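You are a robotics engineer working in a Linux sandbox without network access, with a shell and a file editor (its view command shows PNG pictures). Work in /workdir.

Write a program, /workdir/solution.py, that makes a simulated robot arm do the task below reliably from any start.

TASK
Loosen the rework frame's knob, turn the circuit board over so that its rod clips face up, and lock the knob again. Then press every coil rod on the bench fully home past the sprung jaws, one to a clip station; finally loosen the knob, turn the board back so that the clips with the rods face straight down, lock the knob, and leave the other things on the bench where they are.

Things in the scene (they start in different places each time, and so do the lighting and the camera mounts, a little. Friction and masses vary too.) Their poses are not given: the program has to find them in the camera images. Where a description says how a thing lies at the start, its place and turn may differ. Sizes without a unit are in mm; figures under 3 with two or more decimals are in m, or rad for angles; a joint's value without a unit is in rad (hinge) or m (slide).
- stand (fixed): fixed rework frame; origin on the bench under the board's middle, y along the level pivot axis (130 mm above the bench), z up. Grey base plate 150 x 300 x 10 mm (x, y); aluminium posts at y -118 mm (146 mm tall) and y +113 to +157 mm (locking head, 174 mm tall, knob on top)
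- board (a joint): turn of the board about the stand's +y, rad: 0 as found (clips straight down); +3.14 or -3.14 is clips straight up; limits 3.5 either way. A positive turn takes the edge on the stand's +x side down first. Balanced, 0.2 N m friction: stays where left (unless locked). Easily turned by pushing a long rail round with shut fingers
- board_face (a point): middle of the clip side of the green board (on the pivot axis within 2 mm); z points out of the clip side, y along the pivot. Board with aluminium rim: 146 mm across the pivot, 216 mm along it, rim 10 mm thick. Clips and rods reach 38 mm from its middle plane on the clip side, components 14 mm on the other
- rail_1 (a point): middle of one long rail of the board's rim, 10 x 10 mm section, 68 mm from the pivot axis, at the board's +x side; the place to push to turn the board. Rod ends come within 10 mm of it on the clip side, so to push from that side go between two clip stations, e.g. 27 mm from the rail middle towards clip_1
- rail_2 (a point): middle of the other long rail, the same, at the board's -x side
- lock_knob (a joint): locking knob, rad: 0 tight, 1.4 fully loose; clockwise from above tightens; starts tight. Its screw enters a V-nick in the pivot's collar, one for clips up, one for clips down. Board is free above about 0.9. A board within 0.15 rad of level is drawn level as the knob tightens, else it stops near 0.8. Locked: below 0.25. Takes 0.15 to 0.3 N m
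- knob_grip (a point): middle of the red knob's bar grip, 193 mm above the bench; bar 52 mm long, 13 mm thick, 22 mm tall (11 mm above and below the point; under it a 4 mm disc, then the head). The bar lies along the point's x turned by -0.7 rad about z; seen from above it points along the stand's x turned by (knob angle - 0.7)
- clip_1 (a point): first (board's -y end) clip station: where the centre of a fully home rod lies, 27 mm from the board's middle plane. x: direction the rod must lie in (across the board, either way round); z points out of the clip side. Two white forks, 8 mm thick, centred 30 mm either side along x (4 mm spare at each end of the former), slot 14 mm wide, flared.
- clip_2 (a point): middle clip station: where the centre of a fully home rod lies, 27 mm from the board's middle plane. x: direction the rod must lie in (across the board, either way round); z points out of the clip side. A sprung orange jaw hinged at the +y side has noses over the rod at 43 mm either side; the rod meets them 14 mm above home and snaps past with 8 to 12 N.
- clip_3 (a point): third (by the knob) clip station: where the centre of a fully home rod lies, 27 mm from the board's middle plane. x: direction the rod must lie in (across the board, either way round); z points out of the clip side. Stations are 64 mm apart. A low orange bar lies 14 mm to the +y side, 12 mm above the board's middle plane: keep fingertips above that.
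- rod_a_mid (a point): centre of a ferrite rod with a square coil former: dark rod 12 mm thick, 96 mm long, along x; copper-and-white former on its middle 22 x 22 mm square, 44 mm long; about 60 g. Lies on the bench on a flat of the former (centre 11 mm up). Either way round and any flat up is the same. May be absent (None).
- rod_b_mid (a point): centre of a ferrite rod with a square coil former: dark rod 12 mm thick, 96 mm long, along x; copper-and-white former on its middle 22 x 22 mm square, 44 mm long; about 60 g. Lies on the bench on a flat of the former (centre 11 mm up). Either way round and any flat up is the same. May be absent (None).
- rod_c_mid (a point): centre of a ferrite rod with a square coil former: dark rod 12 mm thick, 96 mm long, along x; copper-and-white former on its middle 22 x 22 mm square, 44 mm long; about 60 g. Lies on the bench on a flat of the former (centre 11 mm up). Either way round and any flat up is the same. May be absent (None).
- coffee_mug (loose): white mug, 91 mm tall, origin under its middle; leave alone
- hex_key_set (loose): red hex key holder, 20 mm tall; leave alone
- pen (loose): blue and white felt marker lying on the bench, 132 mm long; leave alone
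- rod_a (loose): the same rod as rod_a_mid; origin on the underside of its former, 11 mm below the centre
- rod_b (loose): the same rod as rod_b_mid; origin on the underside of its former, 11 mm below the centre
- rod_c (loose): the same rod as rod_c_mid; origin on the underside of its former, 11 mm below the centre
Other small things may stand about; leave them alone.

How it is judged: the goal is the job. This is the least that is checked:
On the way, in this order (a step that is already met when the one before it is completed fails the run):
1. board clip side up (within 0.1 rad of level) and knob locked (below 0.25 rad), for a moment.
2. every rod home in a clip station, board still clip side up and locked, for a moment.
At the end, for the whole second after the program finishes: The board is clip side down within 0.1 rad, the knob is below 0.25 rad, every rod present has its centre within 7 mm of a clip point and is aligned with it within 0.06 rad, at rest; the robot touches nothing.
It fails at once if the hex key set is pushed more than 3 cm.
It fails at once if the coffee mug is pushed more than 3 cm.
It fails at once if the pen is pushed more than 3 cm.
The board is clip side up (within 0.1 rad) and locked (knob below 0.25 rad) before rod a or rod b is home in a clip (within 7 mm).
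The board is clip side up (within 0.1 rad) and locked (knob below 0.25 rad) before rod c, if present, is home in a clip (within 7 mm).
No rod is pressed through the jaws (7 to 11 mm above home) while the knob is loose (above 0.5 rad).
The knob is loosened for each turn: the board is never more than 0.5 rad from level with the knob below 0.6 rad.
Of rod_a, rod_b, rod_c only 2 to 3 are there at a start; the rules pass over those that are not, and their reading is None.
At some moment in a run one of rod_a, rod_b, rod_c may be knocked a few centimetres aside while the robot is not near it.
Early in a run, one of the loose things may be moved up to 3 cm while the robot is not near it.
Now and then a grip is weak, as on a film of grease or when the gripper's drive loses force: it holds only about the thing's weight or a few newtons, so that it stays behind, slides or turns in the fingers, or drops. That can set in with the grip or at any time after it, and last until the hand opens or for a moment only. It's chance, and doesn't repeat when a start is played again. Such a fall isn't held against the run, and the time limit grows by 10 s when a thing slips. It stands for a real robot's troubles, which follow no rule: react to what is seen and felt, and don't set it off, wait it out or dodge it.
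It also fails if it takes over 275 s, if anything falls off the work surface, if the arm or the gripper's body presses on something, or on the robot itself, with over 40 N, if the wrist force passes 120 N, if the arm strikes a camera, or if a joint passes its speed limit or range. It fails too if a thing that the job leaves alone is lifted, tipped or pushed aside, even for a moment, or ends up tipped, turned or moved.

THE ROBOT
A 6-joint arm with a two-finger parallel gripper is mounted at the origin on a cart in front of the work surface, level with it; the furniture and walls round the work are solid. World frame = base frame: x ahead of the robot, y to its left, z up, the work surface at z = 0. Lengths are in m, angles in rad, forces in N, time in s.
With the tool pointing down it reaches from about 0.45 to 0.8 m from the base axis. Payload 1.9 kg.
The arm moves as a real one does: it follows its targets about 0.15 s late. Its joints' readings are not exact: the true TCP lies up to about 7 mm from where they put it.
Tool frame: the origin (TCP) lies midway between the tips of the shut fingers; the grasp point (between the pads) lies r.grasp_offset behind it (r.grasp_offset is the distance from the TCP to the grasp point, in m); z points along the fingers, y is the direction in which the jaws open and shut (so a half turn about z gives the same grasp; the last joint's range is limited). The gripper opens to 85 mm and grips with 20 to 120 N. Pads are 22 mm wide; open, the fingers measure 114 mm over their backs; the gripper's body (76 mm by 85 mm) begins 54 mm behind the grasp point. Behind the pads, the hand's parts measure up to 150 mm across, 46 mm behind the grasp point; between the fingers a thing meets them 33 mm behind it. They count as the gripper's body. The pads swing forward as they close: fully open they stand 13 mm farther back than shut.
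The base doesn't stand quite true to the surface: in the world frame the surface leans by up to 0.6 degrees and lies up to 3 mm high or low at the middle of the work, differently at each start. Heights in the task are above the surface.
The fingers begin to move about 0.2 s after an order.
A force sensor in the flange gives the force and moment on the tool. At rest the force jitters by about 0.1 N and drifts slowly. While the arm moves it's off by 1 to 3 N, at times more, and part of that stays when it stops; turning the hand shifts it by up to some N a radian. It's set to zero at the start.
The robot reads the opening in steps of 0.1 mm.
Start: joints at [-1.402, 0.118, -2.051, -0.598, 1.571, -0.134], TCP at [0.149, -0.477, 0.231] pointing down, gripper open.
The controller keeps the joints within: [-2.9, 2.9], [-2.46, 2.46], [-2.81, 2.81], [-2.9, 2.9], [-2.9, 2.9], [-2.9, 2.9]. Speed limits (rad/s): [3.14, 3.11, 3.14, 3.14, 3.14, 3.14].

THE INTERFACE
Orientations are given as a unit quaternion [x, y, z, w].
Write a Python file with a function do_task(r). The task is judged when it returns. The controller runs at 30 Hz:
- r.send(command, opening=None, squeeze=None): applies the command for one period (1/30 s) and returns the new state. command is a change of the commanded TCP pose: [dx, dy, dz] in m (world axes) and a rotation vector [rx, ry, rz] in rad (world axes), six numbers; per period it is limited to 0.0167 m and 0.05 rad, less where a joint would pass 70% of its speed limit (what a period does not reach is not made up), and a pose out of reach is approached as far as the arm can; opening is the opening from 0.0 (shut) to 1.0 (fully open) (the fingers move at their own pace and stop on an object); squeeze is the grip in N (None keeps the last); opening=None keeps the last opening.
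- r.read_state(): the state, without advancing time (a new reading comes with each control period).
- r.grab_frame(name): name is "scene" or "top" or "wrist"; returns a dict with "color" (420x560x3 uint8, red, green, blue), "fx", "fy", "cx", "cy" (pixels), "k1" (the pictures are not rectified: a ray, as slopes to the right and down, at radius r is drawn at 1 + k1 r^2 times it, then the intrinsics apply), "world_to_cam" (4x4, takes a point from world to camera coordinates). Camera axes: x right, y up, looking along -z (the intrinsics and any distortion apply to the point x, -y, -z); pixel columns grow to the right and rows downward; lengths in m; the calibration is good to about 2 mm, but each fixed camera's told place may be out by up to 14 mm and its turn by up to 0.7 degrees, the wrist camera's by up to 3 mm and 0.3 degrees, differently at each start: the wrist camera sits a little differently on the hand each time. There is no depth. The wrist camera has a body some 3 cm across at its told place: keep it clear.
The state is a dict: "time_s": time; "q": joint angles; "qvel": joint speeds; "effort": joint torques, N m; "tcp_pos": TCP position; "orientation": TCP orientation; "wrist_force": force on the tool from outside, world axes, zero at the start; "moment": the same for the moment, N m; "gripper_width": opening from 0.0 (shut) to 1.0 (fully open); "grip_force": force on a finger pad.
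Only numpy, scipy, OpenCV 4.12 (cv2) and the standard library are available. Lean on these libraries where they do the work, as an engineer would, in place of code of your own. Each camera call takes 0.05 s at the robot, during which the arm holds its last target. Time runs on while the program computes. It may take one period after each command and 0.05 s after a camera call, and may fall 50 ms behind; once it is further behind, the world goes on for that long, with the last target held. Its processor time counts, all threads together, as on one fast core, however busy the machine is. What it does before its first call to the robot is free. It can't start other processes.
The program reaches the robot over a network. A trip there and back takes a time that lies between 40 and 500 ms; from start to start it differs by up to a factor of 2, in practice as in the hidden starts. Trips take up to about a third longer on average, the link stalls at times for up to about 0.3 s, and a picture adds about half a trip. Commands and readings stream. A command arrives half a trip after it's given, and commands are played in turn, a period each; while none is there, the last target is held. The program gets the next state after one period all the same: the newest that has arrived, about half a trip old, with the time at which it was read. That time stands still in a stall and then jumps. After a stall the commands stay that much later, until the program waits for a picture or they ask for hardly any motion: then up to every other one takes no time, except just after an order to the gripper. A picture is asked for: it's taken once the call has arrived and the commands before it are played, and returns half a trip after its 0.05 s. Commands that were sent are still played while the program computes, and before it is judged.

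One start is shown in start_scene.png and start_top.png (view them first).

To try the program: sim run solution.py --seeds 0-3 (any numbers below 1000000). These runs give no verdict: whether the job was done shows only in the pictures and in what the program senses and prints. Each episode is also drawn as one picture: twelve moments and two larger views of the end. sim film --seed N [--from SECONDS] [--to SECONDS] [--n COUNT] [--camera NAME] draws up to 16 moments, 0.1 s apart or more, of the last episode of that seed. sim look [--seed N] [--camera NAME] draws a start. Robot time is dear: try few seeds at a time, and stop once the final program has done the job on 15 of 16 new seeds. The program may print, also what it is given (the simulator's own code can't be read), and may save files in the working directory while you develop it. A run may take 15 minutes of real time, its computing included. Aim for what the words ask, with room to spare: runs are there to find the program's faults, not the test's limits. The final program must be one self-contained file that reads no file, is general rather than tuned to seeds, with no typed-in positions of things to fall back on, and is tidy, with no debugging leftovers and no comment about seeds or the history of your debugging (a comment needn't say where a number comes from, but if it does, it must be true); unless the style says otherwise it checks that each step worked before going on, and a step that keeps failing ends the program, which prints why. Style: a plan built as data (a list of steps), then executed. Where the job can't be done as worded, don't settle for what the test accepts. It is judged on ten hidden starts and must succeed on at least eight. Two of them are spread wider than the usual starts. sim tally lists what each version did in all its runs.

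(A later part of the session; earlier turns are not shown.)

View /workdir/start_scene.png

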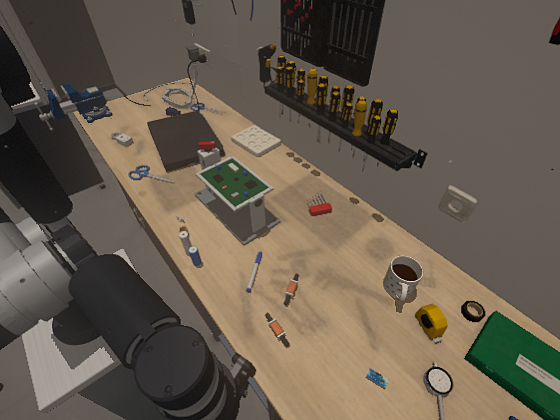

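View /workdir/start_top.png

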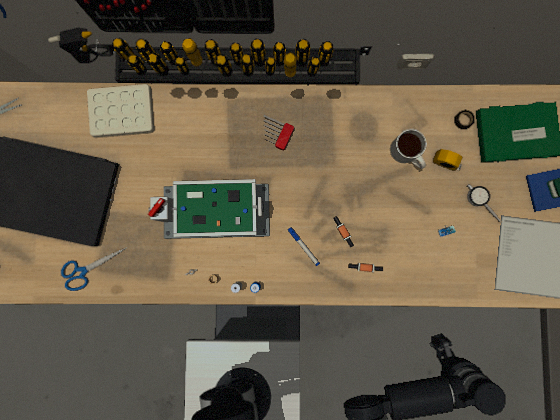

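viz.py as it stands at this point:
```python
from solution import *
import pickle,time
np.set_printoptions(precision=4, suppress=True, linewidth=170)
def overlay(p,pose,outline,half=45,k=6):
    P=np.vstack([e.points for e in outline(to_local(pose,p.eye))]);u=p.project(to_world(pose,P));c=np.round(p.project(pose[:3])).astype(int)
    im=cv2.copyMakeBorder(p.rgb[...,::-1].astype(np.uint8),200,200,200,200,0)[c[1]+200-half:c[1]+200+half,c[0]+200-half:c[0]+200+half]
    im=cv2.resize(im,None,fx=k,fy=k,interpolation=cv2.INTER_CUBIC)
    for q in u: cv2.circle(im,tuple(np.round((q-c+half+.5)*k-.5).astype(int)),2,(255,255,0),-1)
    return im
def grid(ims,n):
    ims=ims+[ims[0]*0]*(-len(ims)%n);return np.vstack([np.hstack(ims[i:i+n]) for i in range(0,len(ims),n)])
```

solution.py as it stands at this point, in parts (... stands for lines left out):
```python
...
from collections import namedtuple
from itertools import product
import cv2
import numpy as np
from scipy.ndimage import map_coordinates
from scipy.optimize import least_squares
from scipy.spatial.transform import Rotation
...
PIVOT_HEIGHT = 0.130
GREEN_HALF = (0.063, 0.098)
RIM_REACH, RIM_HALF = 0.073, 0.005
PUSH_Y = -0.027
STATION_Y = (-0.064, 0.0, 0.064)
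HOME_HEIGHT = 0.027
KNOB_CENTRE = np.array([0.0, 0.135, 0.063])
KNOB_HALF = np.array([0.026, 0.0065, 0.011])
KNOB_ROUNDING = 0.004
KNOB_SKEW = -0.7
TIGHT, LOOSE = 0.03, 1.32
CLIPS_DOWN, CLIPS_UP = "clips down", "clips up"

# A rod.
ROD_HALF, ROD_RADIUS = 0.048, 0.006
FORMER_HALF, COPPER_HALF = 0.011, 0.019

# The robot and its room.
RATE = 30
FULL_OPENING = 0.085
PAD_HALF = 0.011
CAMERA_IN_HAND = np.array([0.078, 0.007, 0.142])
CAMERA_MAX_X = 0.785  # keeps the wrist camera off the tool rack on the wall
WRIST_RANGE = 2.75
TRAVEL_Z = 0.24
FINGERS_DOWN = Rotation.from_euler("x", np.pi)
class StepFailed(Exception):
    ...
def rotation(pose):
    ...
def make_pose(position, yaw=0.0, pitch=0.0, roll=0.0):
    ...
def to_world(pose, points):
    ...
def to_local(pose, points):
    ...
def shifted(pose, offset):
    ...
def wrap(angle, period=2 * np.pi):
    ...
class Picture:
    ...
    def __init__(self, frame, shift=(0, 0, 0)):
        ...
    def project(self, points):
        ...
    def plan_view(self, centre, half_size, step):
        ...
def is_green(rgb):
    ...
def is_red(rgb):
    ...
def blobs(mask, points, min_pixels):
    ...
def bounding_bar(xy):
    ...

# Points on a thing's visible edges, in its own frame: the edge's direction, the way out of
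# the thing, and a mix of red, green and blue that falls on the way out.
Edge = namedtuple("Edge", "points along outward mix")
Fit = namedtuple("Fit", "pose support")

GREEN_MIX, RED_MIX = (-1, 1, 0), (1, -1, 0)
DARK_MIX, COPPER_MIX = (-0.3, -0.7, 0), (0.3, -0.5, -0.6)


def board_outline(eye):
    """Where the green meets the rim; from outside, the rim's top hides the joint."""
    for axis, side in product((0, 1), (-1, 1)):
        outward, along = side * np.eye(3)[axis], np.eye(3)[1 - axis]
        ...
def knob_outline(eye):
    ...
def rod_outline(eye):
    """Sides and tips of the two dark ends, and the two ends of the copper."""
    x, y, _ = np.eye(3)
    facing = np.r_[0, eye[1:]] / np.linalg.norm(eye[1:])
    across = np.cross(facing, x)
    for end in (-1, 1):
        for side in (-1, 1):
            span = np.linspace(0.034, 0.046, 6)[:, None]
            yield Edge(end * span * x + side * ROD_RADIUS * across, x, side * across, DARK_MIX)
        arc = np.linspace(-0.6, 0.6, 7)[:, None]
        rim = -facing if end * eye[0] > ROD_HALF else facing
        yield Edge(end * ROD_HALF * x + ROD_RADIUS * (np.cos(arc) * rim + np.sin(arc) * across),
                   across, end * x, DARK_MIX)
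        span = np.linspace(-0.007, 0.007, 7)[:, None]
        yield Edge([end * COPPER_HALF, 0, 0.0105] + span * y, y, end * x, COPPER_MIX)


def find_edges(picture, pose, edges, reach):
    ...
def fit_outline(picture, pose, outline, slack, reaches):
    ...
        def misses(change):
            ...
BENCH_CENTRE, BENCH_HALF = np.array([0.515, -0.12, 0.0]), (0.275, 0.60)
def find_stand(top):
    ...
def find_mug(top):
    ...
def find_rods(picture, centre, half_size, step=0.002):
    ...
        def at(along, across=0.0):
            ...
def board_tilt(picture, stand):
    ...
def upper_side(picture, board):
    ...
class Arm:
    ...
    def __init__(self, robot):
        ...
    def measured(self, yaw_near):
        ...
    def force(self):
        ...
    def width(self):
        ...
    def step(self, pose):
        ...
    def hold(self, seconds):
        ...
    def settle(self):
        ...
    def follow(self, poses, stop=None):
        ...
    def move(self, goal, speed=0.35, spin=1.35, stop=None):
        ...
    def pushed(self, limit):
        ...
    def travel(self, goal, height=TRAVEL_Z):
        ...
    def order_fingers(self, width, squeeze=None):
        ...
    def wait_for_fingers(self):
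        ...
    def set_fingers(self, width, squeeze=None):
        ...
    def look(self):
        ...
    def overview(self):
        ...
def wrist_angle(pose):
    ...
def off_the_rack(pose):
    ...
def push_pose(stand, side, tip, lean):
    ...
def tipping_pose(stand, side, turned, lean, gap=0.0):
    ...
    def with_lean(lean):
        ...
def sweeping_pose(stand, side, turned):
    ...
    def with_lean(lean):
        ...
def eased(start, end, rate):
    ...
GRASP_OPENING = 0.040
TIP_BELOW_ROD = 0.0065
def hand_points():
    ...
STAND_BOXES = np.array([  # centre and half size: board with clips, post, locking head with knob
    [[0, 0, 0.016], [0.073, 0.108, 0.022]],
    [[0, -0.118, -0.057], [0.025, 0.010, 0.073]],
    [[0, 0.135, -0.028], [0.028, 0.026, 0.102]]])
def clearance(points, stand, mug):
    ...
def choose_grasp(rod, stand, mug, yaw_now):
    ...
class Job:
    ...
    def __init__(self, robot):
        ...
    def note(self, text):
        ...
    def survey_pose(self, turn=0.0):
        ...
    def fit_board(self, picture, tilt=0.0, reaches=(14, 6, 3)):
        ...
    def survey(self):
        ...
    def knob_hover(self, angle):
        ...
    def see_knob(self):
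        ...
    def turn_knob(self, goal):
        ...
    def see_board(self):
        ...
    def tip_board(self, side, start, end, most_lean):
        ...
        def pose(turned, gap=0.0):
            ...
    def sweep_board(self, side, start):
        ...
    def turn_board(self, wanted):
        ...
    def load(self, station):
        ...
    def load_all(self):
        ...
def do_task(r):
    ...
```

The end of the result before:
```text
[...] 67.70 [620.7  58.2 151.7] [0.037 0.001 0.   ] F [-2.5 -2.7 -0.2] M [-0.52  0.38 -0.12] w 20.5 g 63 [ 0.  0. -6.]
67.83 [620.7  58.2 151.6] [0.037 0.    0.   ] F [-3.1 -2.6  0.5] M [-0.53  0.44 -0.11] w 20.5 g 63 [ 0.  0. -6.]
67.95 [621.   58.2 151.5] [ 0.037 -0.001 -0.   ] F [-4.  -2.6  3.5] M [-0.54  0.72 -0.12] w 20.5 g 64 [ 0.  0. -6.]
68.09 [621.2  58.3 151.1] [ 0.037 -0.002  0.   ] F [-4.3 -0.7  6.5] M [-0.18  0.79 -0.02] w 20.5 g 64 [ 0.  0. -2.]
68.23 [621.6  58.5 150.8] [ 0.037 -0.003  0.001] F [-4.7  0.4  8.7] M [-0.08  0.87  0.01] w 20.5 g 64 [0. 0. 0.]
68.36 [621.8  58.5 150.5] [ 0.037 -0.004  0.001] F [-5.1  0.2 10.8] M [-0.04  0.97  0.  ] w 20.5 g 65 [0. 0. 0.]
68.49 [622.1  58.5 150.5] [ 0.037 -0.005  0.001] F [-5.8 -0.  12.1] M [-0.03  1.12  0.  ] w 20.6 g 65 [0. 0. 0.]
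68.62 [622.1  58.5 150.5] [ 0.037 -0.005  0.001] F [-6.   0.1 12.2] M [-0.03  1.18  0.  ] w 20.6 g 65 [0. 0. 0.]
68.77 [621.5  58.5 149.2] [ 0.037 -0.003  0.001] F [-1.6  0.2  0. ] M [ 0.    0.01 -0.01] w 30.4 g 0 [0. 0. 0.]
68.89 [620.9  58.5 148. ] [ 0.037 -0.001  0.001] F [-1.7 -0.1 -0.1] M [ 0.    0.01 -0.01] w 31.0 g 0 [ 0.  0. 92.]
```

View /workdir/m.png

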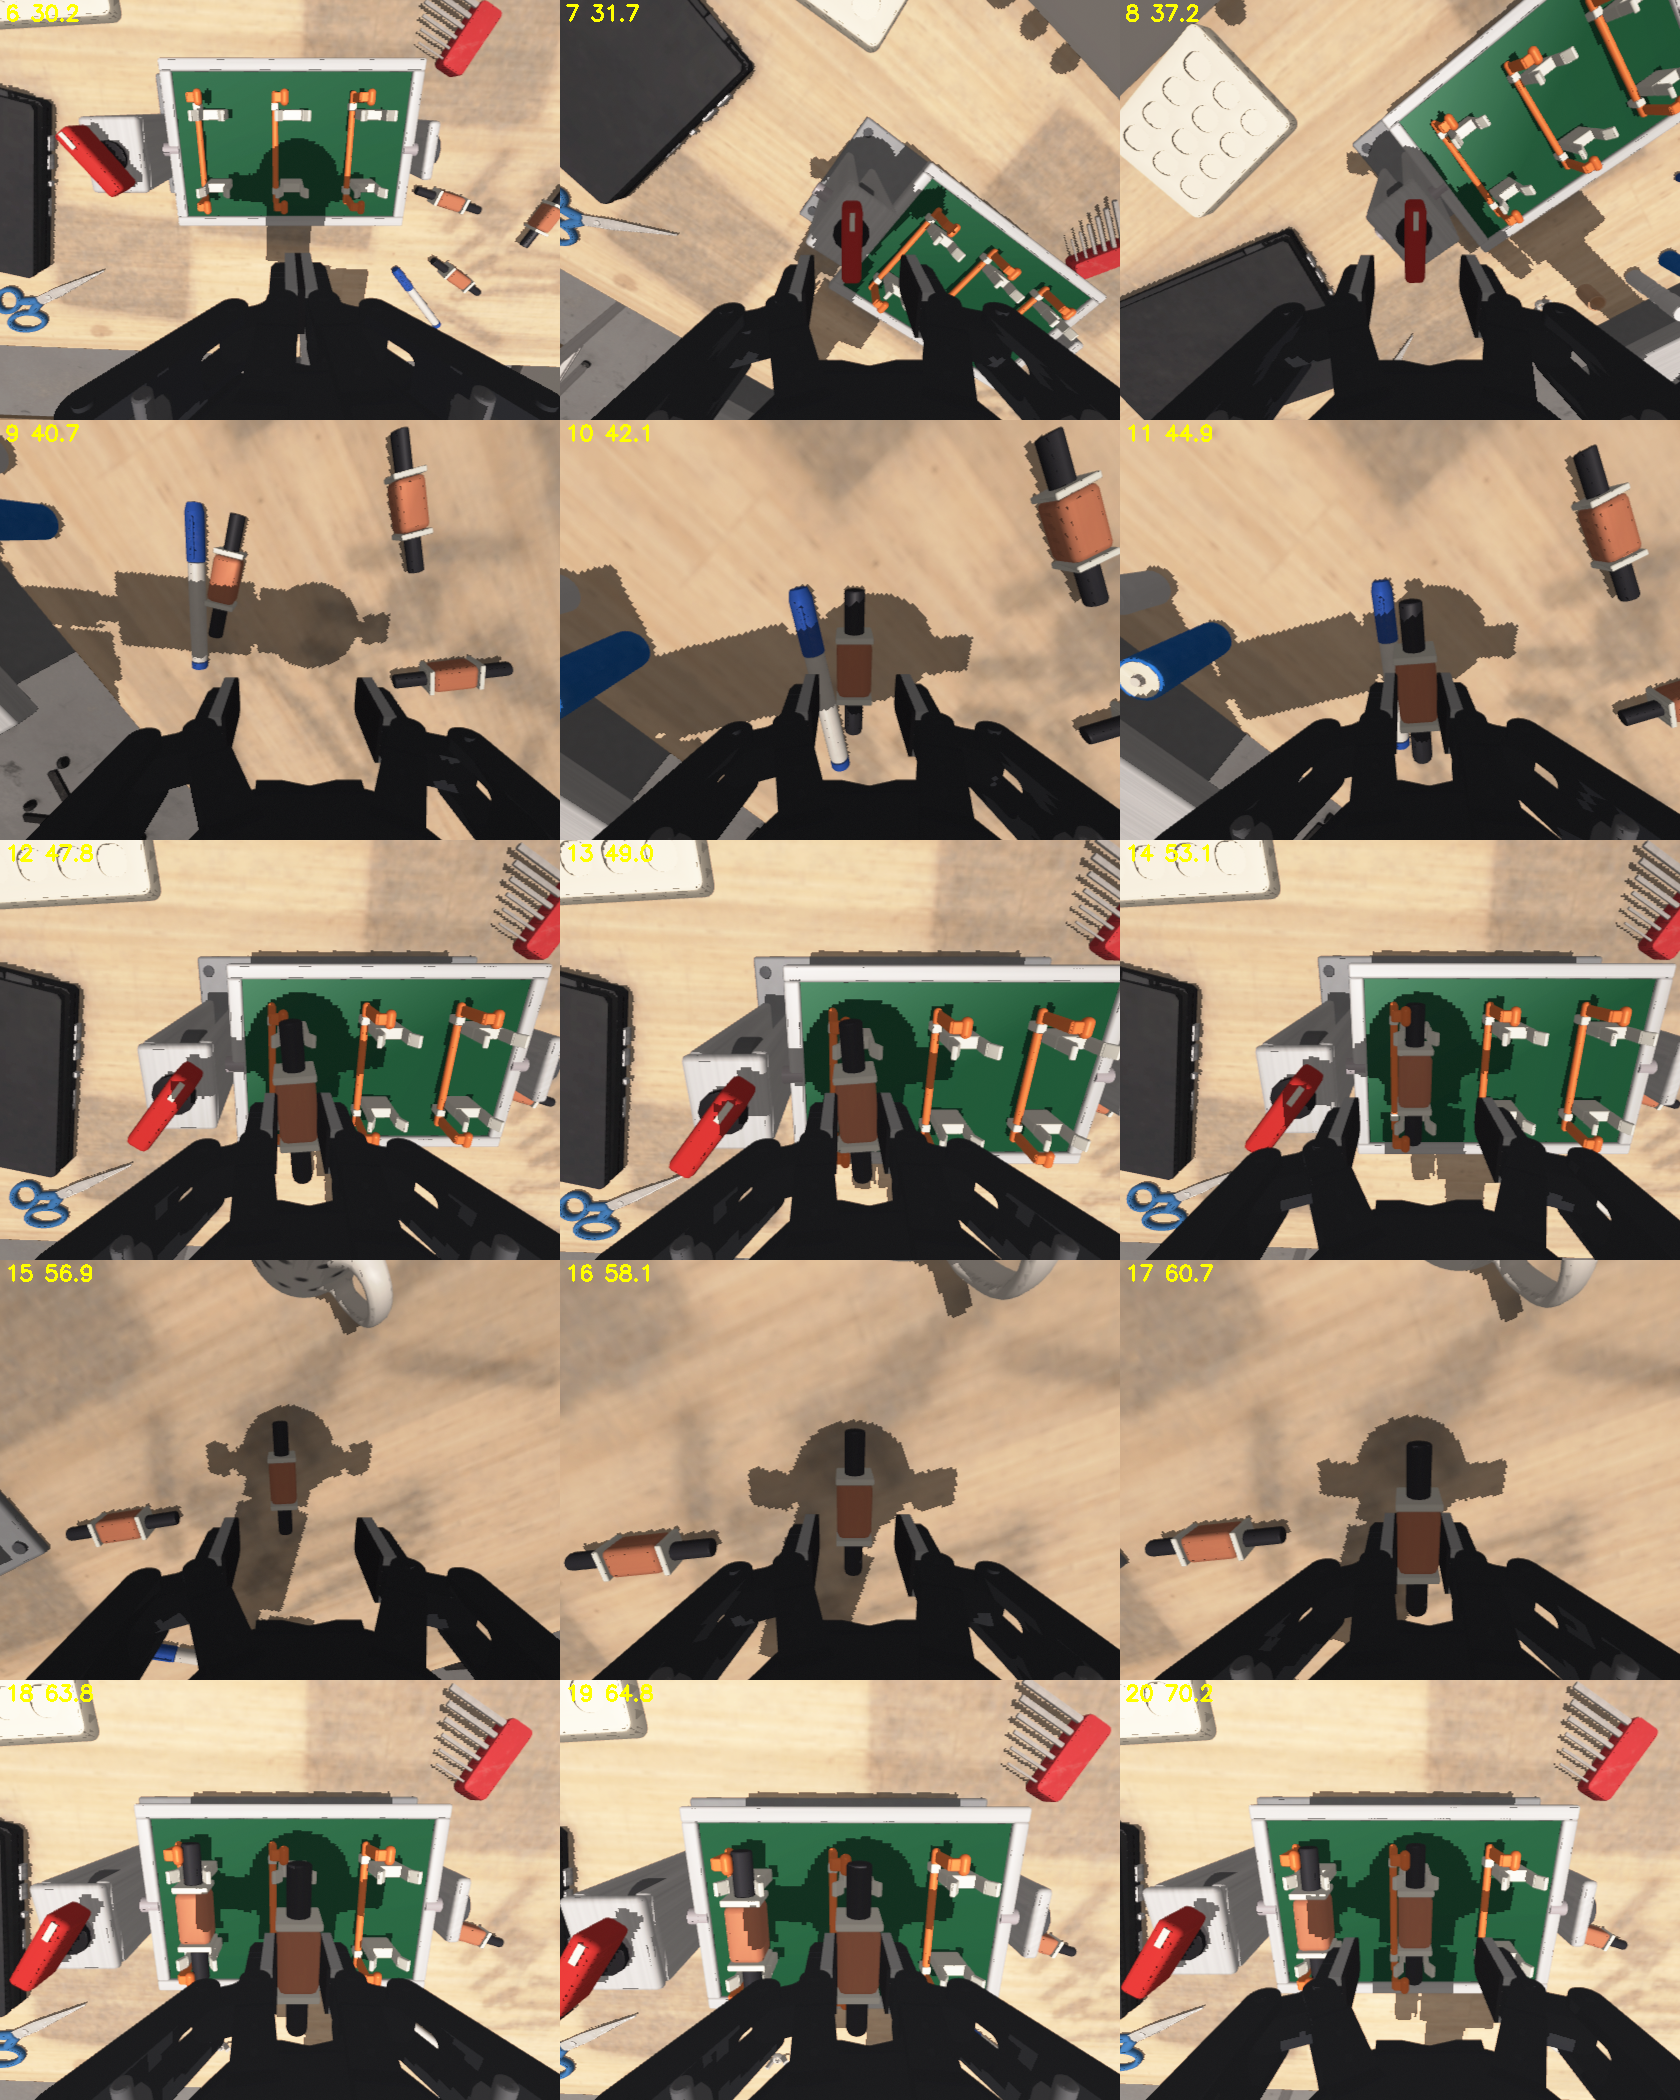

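```bash
cd /workdir; cat > t4.py <<'E'
from viz import *
import solution as S
fr,log=pickle.load(open('d/0.4357_282.5.pkl','rb'))
def hp(s):
    return make_pose(s['tcp_pos'],*(Rotation.from_quat(s['orientation'])*FINGERS_DOWN.inv()).as_euler('ZYX'))
board=np.array([0.6204, 0.0582, 0.1338, 0.0371, 0,0])
C={9:[0.4056,-0.1443,.009,.8,0,0],10:[0.4056,-0.1443,.009,.8,0,0],15:[0.526,-0.3063,0.0092,2.7559,0,0],16:[0.526,-0.3063,0.0092,2.7559,0,0],21:[0.5468,-0.1639,0.0111,1.3006,0,0],22:[0.5468,-0.1639,0.0111,1.3006,0,0]}
for i in(11,12,17,18,23,24):h=hp(fr[i][2]);C[i]=shifted(h,[0,0,.0075 if i>12 else 0])
for i,y in((14,.064),(20,0),(26,-.064)):C[i]=make_pose(to_world(board,[0.001,y,.027]),board[3])
ims=[]
for i,p0 in C.items():
    p=Picture(fr[i][1],(-.0005,.0005,0));f=fit_outline(p,p0,rod_outline,[.005,.005,.005,.1,0.0 if p0[2]<.012 else .05,0],(6,3,3))
    ed=list(rod_outline(to_local(f.pose,p.eye)));pts,found,n,seen=find_edges(p,f.pose,ed,3)
    m=((found-p.project(to_world(f.pose,pts)))*n).sum(1);k=np.cumsum([0]+[len(e.points) for e in ed])
    print(i,f.pose-p0,round(f.support,2),' '.join('%5.1f/%d'%(np.median(m[a:b]),seen[a:b].sum()) for a,b in zip(k,k[1:])))
    ims.append(overlay(p,f.pose,rod_outline,100,2).clip(0,255))
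ims=[cv2.resize((255*(i/255)**.6).astype(np.uint8)[:,100:300],None,fx=1.6,fy=1.6) for i in ims]
cv2.imwrite('m.png',grid(ims,5))
E
python3 t4.py
```

View /workdir/m.png

```text
9 [-0.0001 -0.     -0.0009  0.0018  0.      0.    ] 0.63  -0.1/6  -0.1/6   0.0/7  -1.9/7   1.1/6   0.2/6   0.2/7  -1.4/7
10 [0.     0.0001 0.0001 0.0052 0.     0.    ] 0.71  -0.1/6  -0.1/6   0.1/7  -2.7/7  -0.1/6  -0.1/6   0.1/7  -2.4/7
15 [ 0.0002 -0.     -0.0007  0.0004  0.      0.    ] 0.73  -0.0/6   0.0/6   0.1/7  -1.4/7  -0.1/6  -0.0/6   0.0/7  -2.3/7
16 [-0.0001  0.     -0.0002  0.      0.      0.    ] 0.73   0.1/6   0.1/6   0.1/7  -1.9/7   0.0/6  -0.0/6   0.0/7  -2.8/7
21 [ 0.0002 -0.001  -0.0006 -0.0007  0.      0.    ] 0.67  -0.1/6  -0.1/6   0.0/7  -2.5/7  -0.0/6  -0.0/6   0.2/7  -1.2/7
22 [ 0.      0.0001 -0.0001  0.      0.      0.    ] 0.62   0.1/6   0.1/6   0.8/7  -1.7/7  -0.2/6  -0.1/6   0.0/7  -2.9/7
11 [-0.0003 -0.0006 -0.0022  0.0864 -0.032   0.    ] 0.83  -0.1/6  -0.0/6   0.0/7  -2.0/0  -0.2/6  -0.2/6   0.0/7  -0.1/7
12 [-0.0007 -0.0006 -0.0018  0.0869 -0.0324  0.    ] 0.75   1.3/6   0.3/6  -0.0/7  -1.8/1  -0.3/6  -0.2/6  -0.0/7  -0.0/7
17 [ 0.0006 -0.0004  0.0017  0.0023 -0.041   0.    ] 0.87  -0.1/6  -0.1/6  -0.0/7  -1.8/0  -0.2/6  -0.2/6   0.1/7  -0.1/7
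18 [ 0.0002 -0.0002  0.0012  0.0033 -0.0381  0.    ] 0.85  -0.1/6  -0.1/6   0.0/7  -1.6/0  -0.1/6  -0.2/6  -0.0/7  -0.0/7
23 [-0.0001 -0.0002  0.0009  0.001  -0.0127  0.    ] 0.75  -0.1/6  -0.1/6   0.1/7  -2.4/2  -0.2/6  -0.2/6   0.1/7  -0.1/7
24 [-0.0003 -0.0001 -0.0004  0.0026 -0.0215  0.    ] 0.83  -0.1/6  -0.0/6  -0.0/7  -1.6/0  -0.0/6  -0.1/6   0.1/7  -0.1/7
14 [ 0.0006  0.0002 -0.0008  0.0169 -0.0137  0.    ] 0.56   0.4/4   2.3/6   0.1/7  -3.0/6  -0.0/6  -2.6/2   0.1/7  -0.1/7
20 [ 0.0017 -0.0002 -0.0008  0.0081 -0.0453  0.    ] 0.63   0.4/6   2.2/6   0.1/7  -2.9/7  -0.2/6  -2.9/6   0.1/7  -0.1/7
26 [ 0.0015 -0.0001 -0.0009  0.0069 -0.0391  0.    ] 0.63   0.7/6   1.8/6   0.0/7  -2.8/4  -0.2/6  -3.0/6   0.0/7  -0.2/7
```

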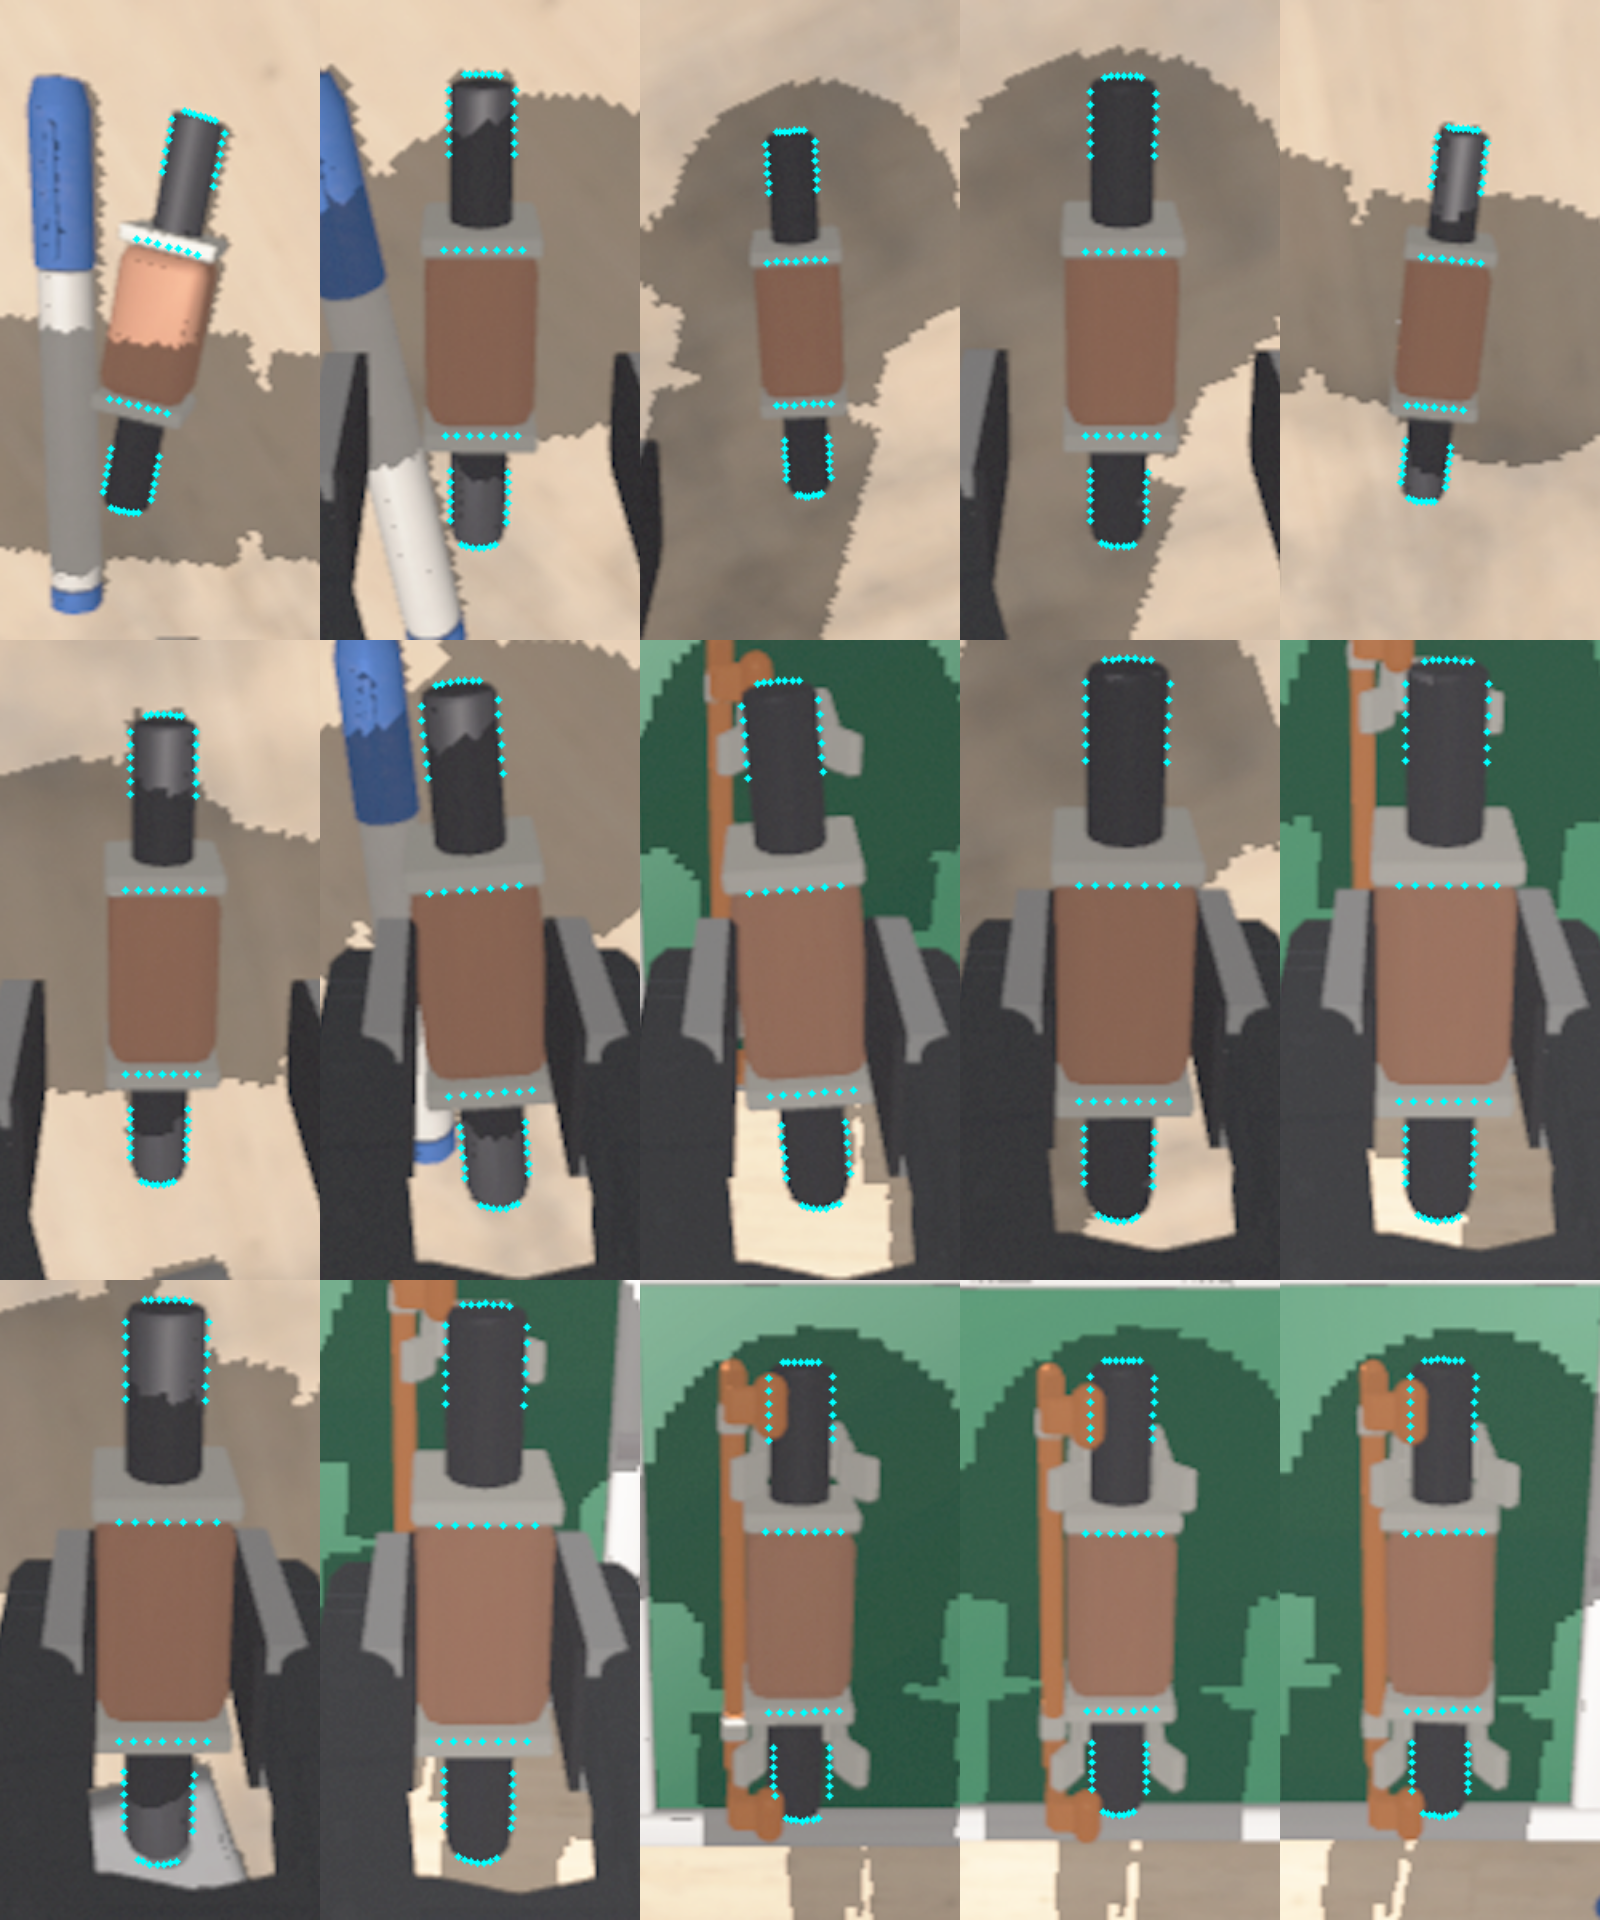

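```bash
cd /workdir; python3 - <<'E'
s=open('solution.py').read()
s=s.replace("0.011, 0.019\n","0.011, 0.018\n")
s=s.replace("""        yield Edge([end * COPPER_HALF, 0, 0.0105] + span * y, y, end * x, COPPER_MIX)""","""        height = FORMER_HALF if end * eye[0] > COPPER_HALF else FORMER_HALF - 0.0005
        yield Edge([end * COPPER_HALF, 0, height] + span * y, y, end * x, COPPER_MIX)""")
open('solution.py','w').write(s)
E
sed -i 's/COPPER_MIX = (-0.3, -0.7, 0), (0.3, -0.5, -0.6)/COPPER_MIX = (-0.3, -0.7, 0), (0.6, -0.5, -0.8)/' solution.py; python3 t4.py
cat > t5.py <<'E'
from viz import *
A=pickle.load(open('d/0.4357_282.5.pkl','rb'))[0];B=pickle.load(open('d/p1.pkl','rb'))[0]
ims=[]
for f in(A[9],A[15],A[21],A[6],B[3],B[6]):
    rgb=cv2.GaussianBlur(f[1]['color'].astype(np.float32),(0,0),1);L=np.log(rgb+8)
    w=L[...,0]-L[...,2];r=L[...,0]-L[...,1]
    m=np.median(w[:250]);mr=np.median(r[:250]);print(m,mr)
    ims+=[f[1]['color'][...,::-1],cv2.applyColorMap(np.clip((w-m)*300+128,0,255).astype(np.uint8),cv2.COLORMAP_JET),cv2.applyColorMap(np.clip((r-mr)*500+128,0,255).astype(np.uint8),cv2.COLORMAP_JET)]
cv2.imwrite('m.png',cv2.resize(grid(ims,3),None,fx=.8,fy=.8))
E
python3 t5.py
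```

View /workdir/m.png

```text
9 [-0.0001  0.     -0.001   0.0018  0.      0.    ] 0.88  -0.1/6  -0.1/6   0.2/7  -0.6/7   1.2/6   0.2/6   0.1/7  -0.1/7
10 [-0.0001  0.0001 -0.      0.0051  0.      0.    ] 0.83  -0.1/6  -0.1/6   0.1/7  -1.6/7  -0.1/6  -0.1/6   0.3/7  -0.4/7
15 [ 0.0002 -0.     -0.0008  0.0004  0.      0.    ] 0.87   0.0/6   0.0/6   0.0/7  -0.1/7  -0.1/6  -0.0/6   0.1/7  -1.2/7
16 [-0.0001 -0.     -0.0002  0.      0.      0.    ] 0.87   0.1/6   0.1/6   0.1/7  -0.1/7   0.0/6  -0.0/6   0.1/7  -1.7/7
21 [ 0.0003 -0.0008 -0.0003 -0.0008  0.      0.    ] 0.85  -0.2/6  -0.1/6   0.1/7  -1.3/7  -0.0/6  -0.0/6  -0.0/7  -0.0/7
22 [-0.     -0.0002  0.0001  0.      0.      0.    ] 0.75   0.1/6   0.1/6   0.5/7  -0.1/7  -0.2/6  -0.1/6   0.1/7  -1.8/7
11 [-0.0007 -0.0012 -0.0047  0.0863  0.0073  0.    ] 0.83  -0.0/6   0.0/6   0.1/7  -1.9/7   0.2/6   0.2/6  -0.1/7  -0.0/7
12 [-0.0014 -0.0007 -0.0044  0.0866  0.0084  0.    ] 0.73   1.3/6   0.3/6   0.0/7  -1.9/7   0.1/6   0.1/6  -0.1/7  -0.1/7
17 [-0.0001 -0.0003 -0.0007  0.0004 -0.0031  0.    ] 0.87   0.0/6   0.0/6   0.1/7  -2.1/7   0.2/6   0.1/6  -0.0/7  -0.0/7
18 [-0.0004 -0.0004 -0.0012  0.0013 -0.0008  0.    ] 0.87  -0.0/6  -0.0/6   0.1/7  -2.0/7   0.2/6   0.2/6  -0.2/7  -0.0/7
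23 [-0.0001  0.0006 -0.0021 -0.      0.0132  0.    ] 0.77   0.0/6   0.1/6   1.7/7  -2.1/7   0.2/6   0.2/6  -0.0/7  -0.1/7
24 [-0.001  -0.0003 -0.0028 -0.0001  0.0177  0.    ] 0.83   0.0/6   0.1/6   0.1/7  -1.9/7   0.2/6   0.3/6   0.0/7  -0.1/7
14 [ 0.0002  0.0008 -0.0031 -0.0073  0.0347  0.    ] 0.56   1.3/3   0.1/5   0.0/6  -1.5/7  -0.1/6  -2.8/3   0.1/7  -0.1/7
20 [ 0.0012 -0.0004 -0.0034  0.0052 -0.0009  0.    ] 0.63   0.4/6   2.3/6   0.1/7  -1.6/7  -0.0/6  -3.0/6   0.0/7  -0.1/7
26 [ 0.001  -0.0003 -0.0036  0.0042  0.0068  0.    ] 0.63   0.7/6   1.9/6   0.1/7  -1.7/7  -0.1/6  -2.9/6   0.0/7  -0.2/7
0.36149693 0.16294146
0.35505462 0.16255093
0.34634304 0.15745664
0.2982955 0.109179735
0.40701818 0.1944809
0.3695264 0.16559768
```

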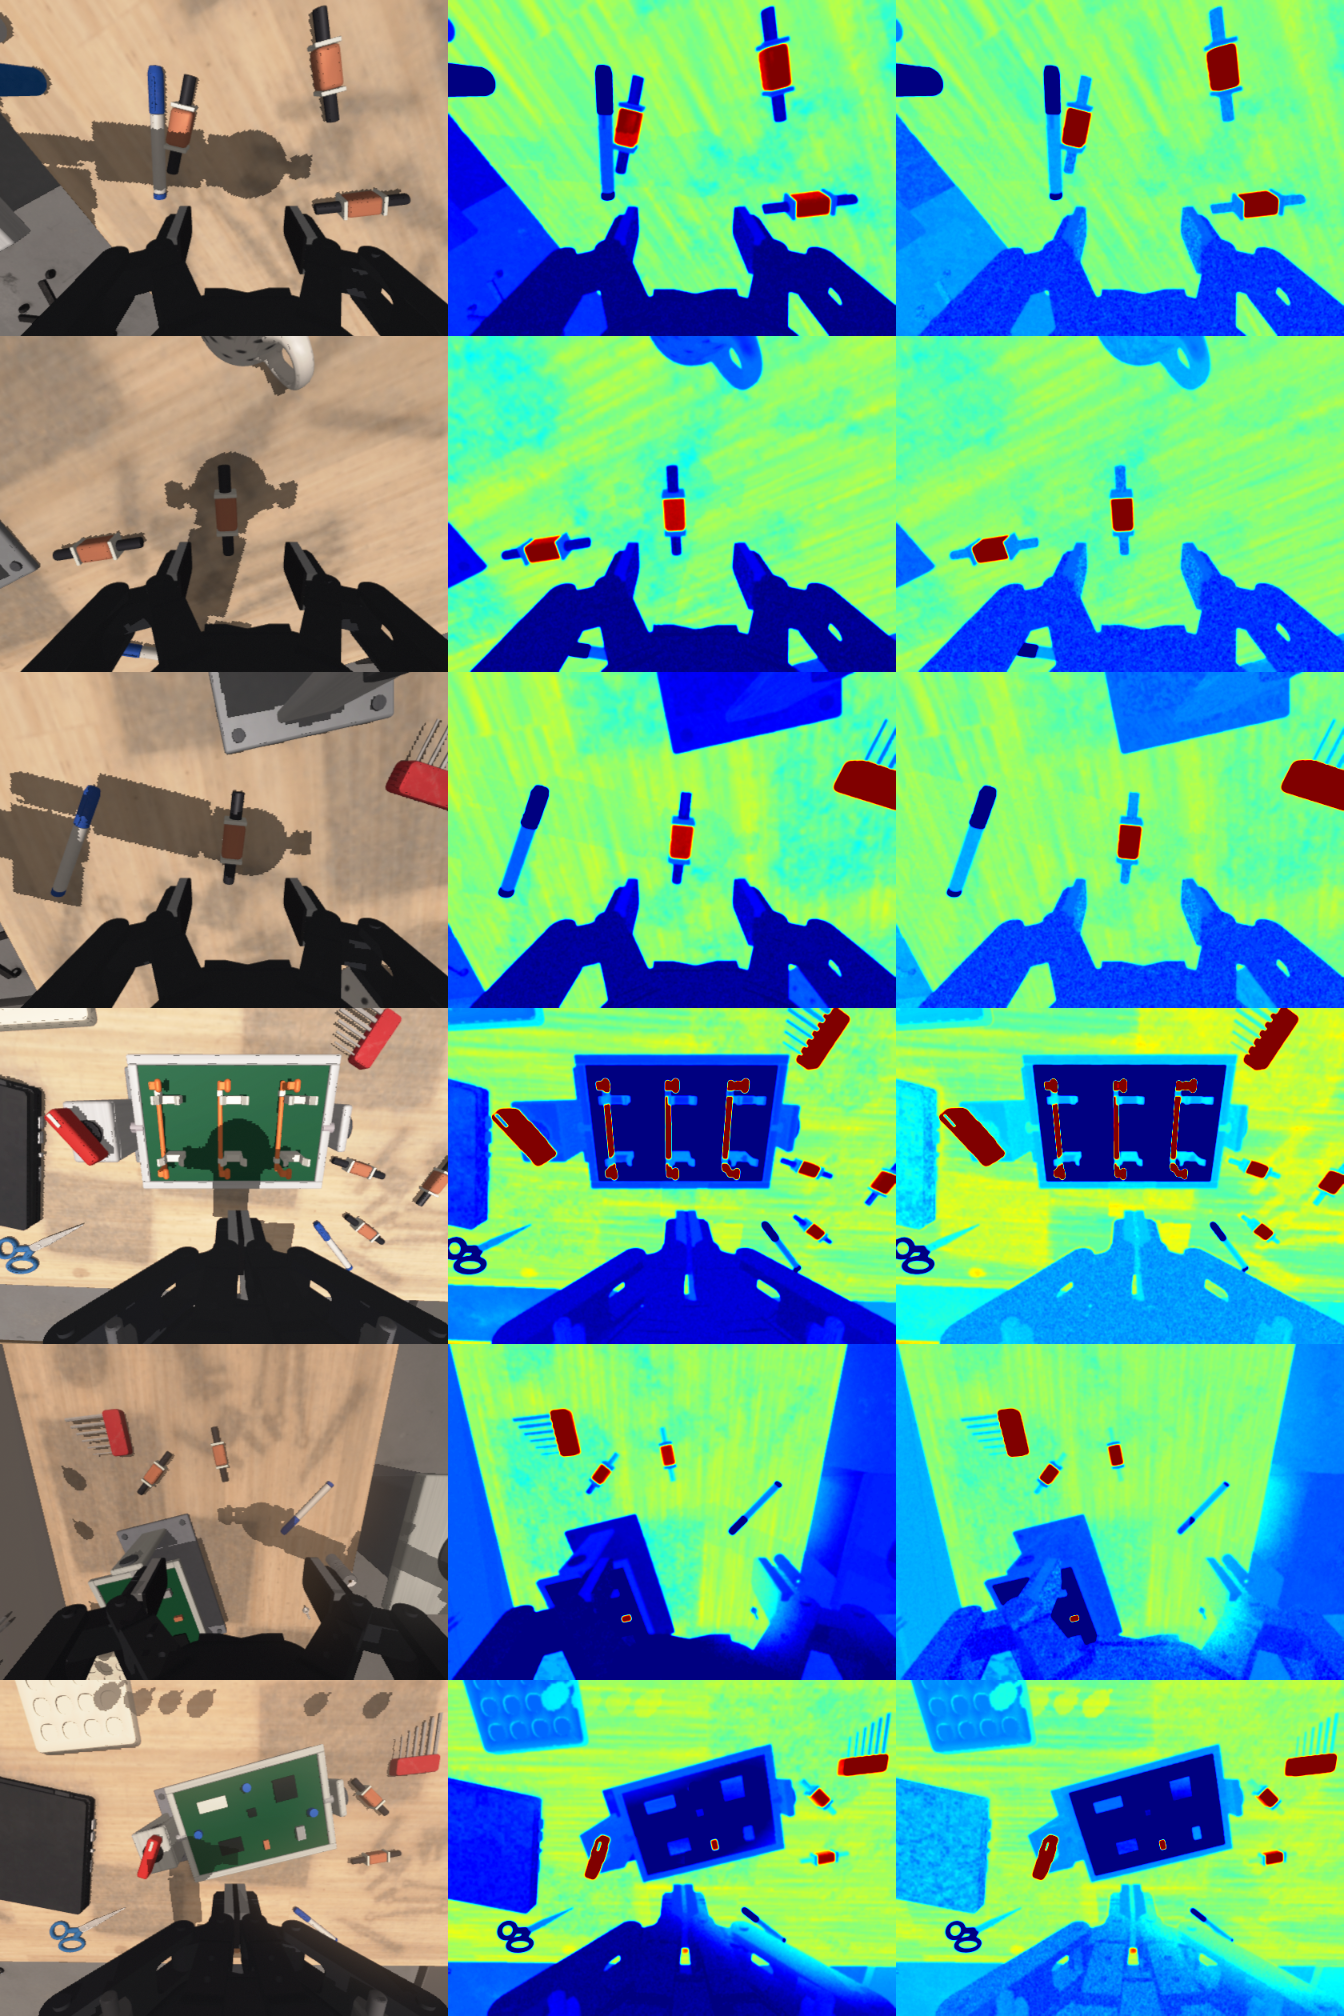

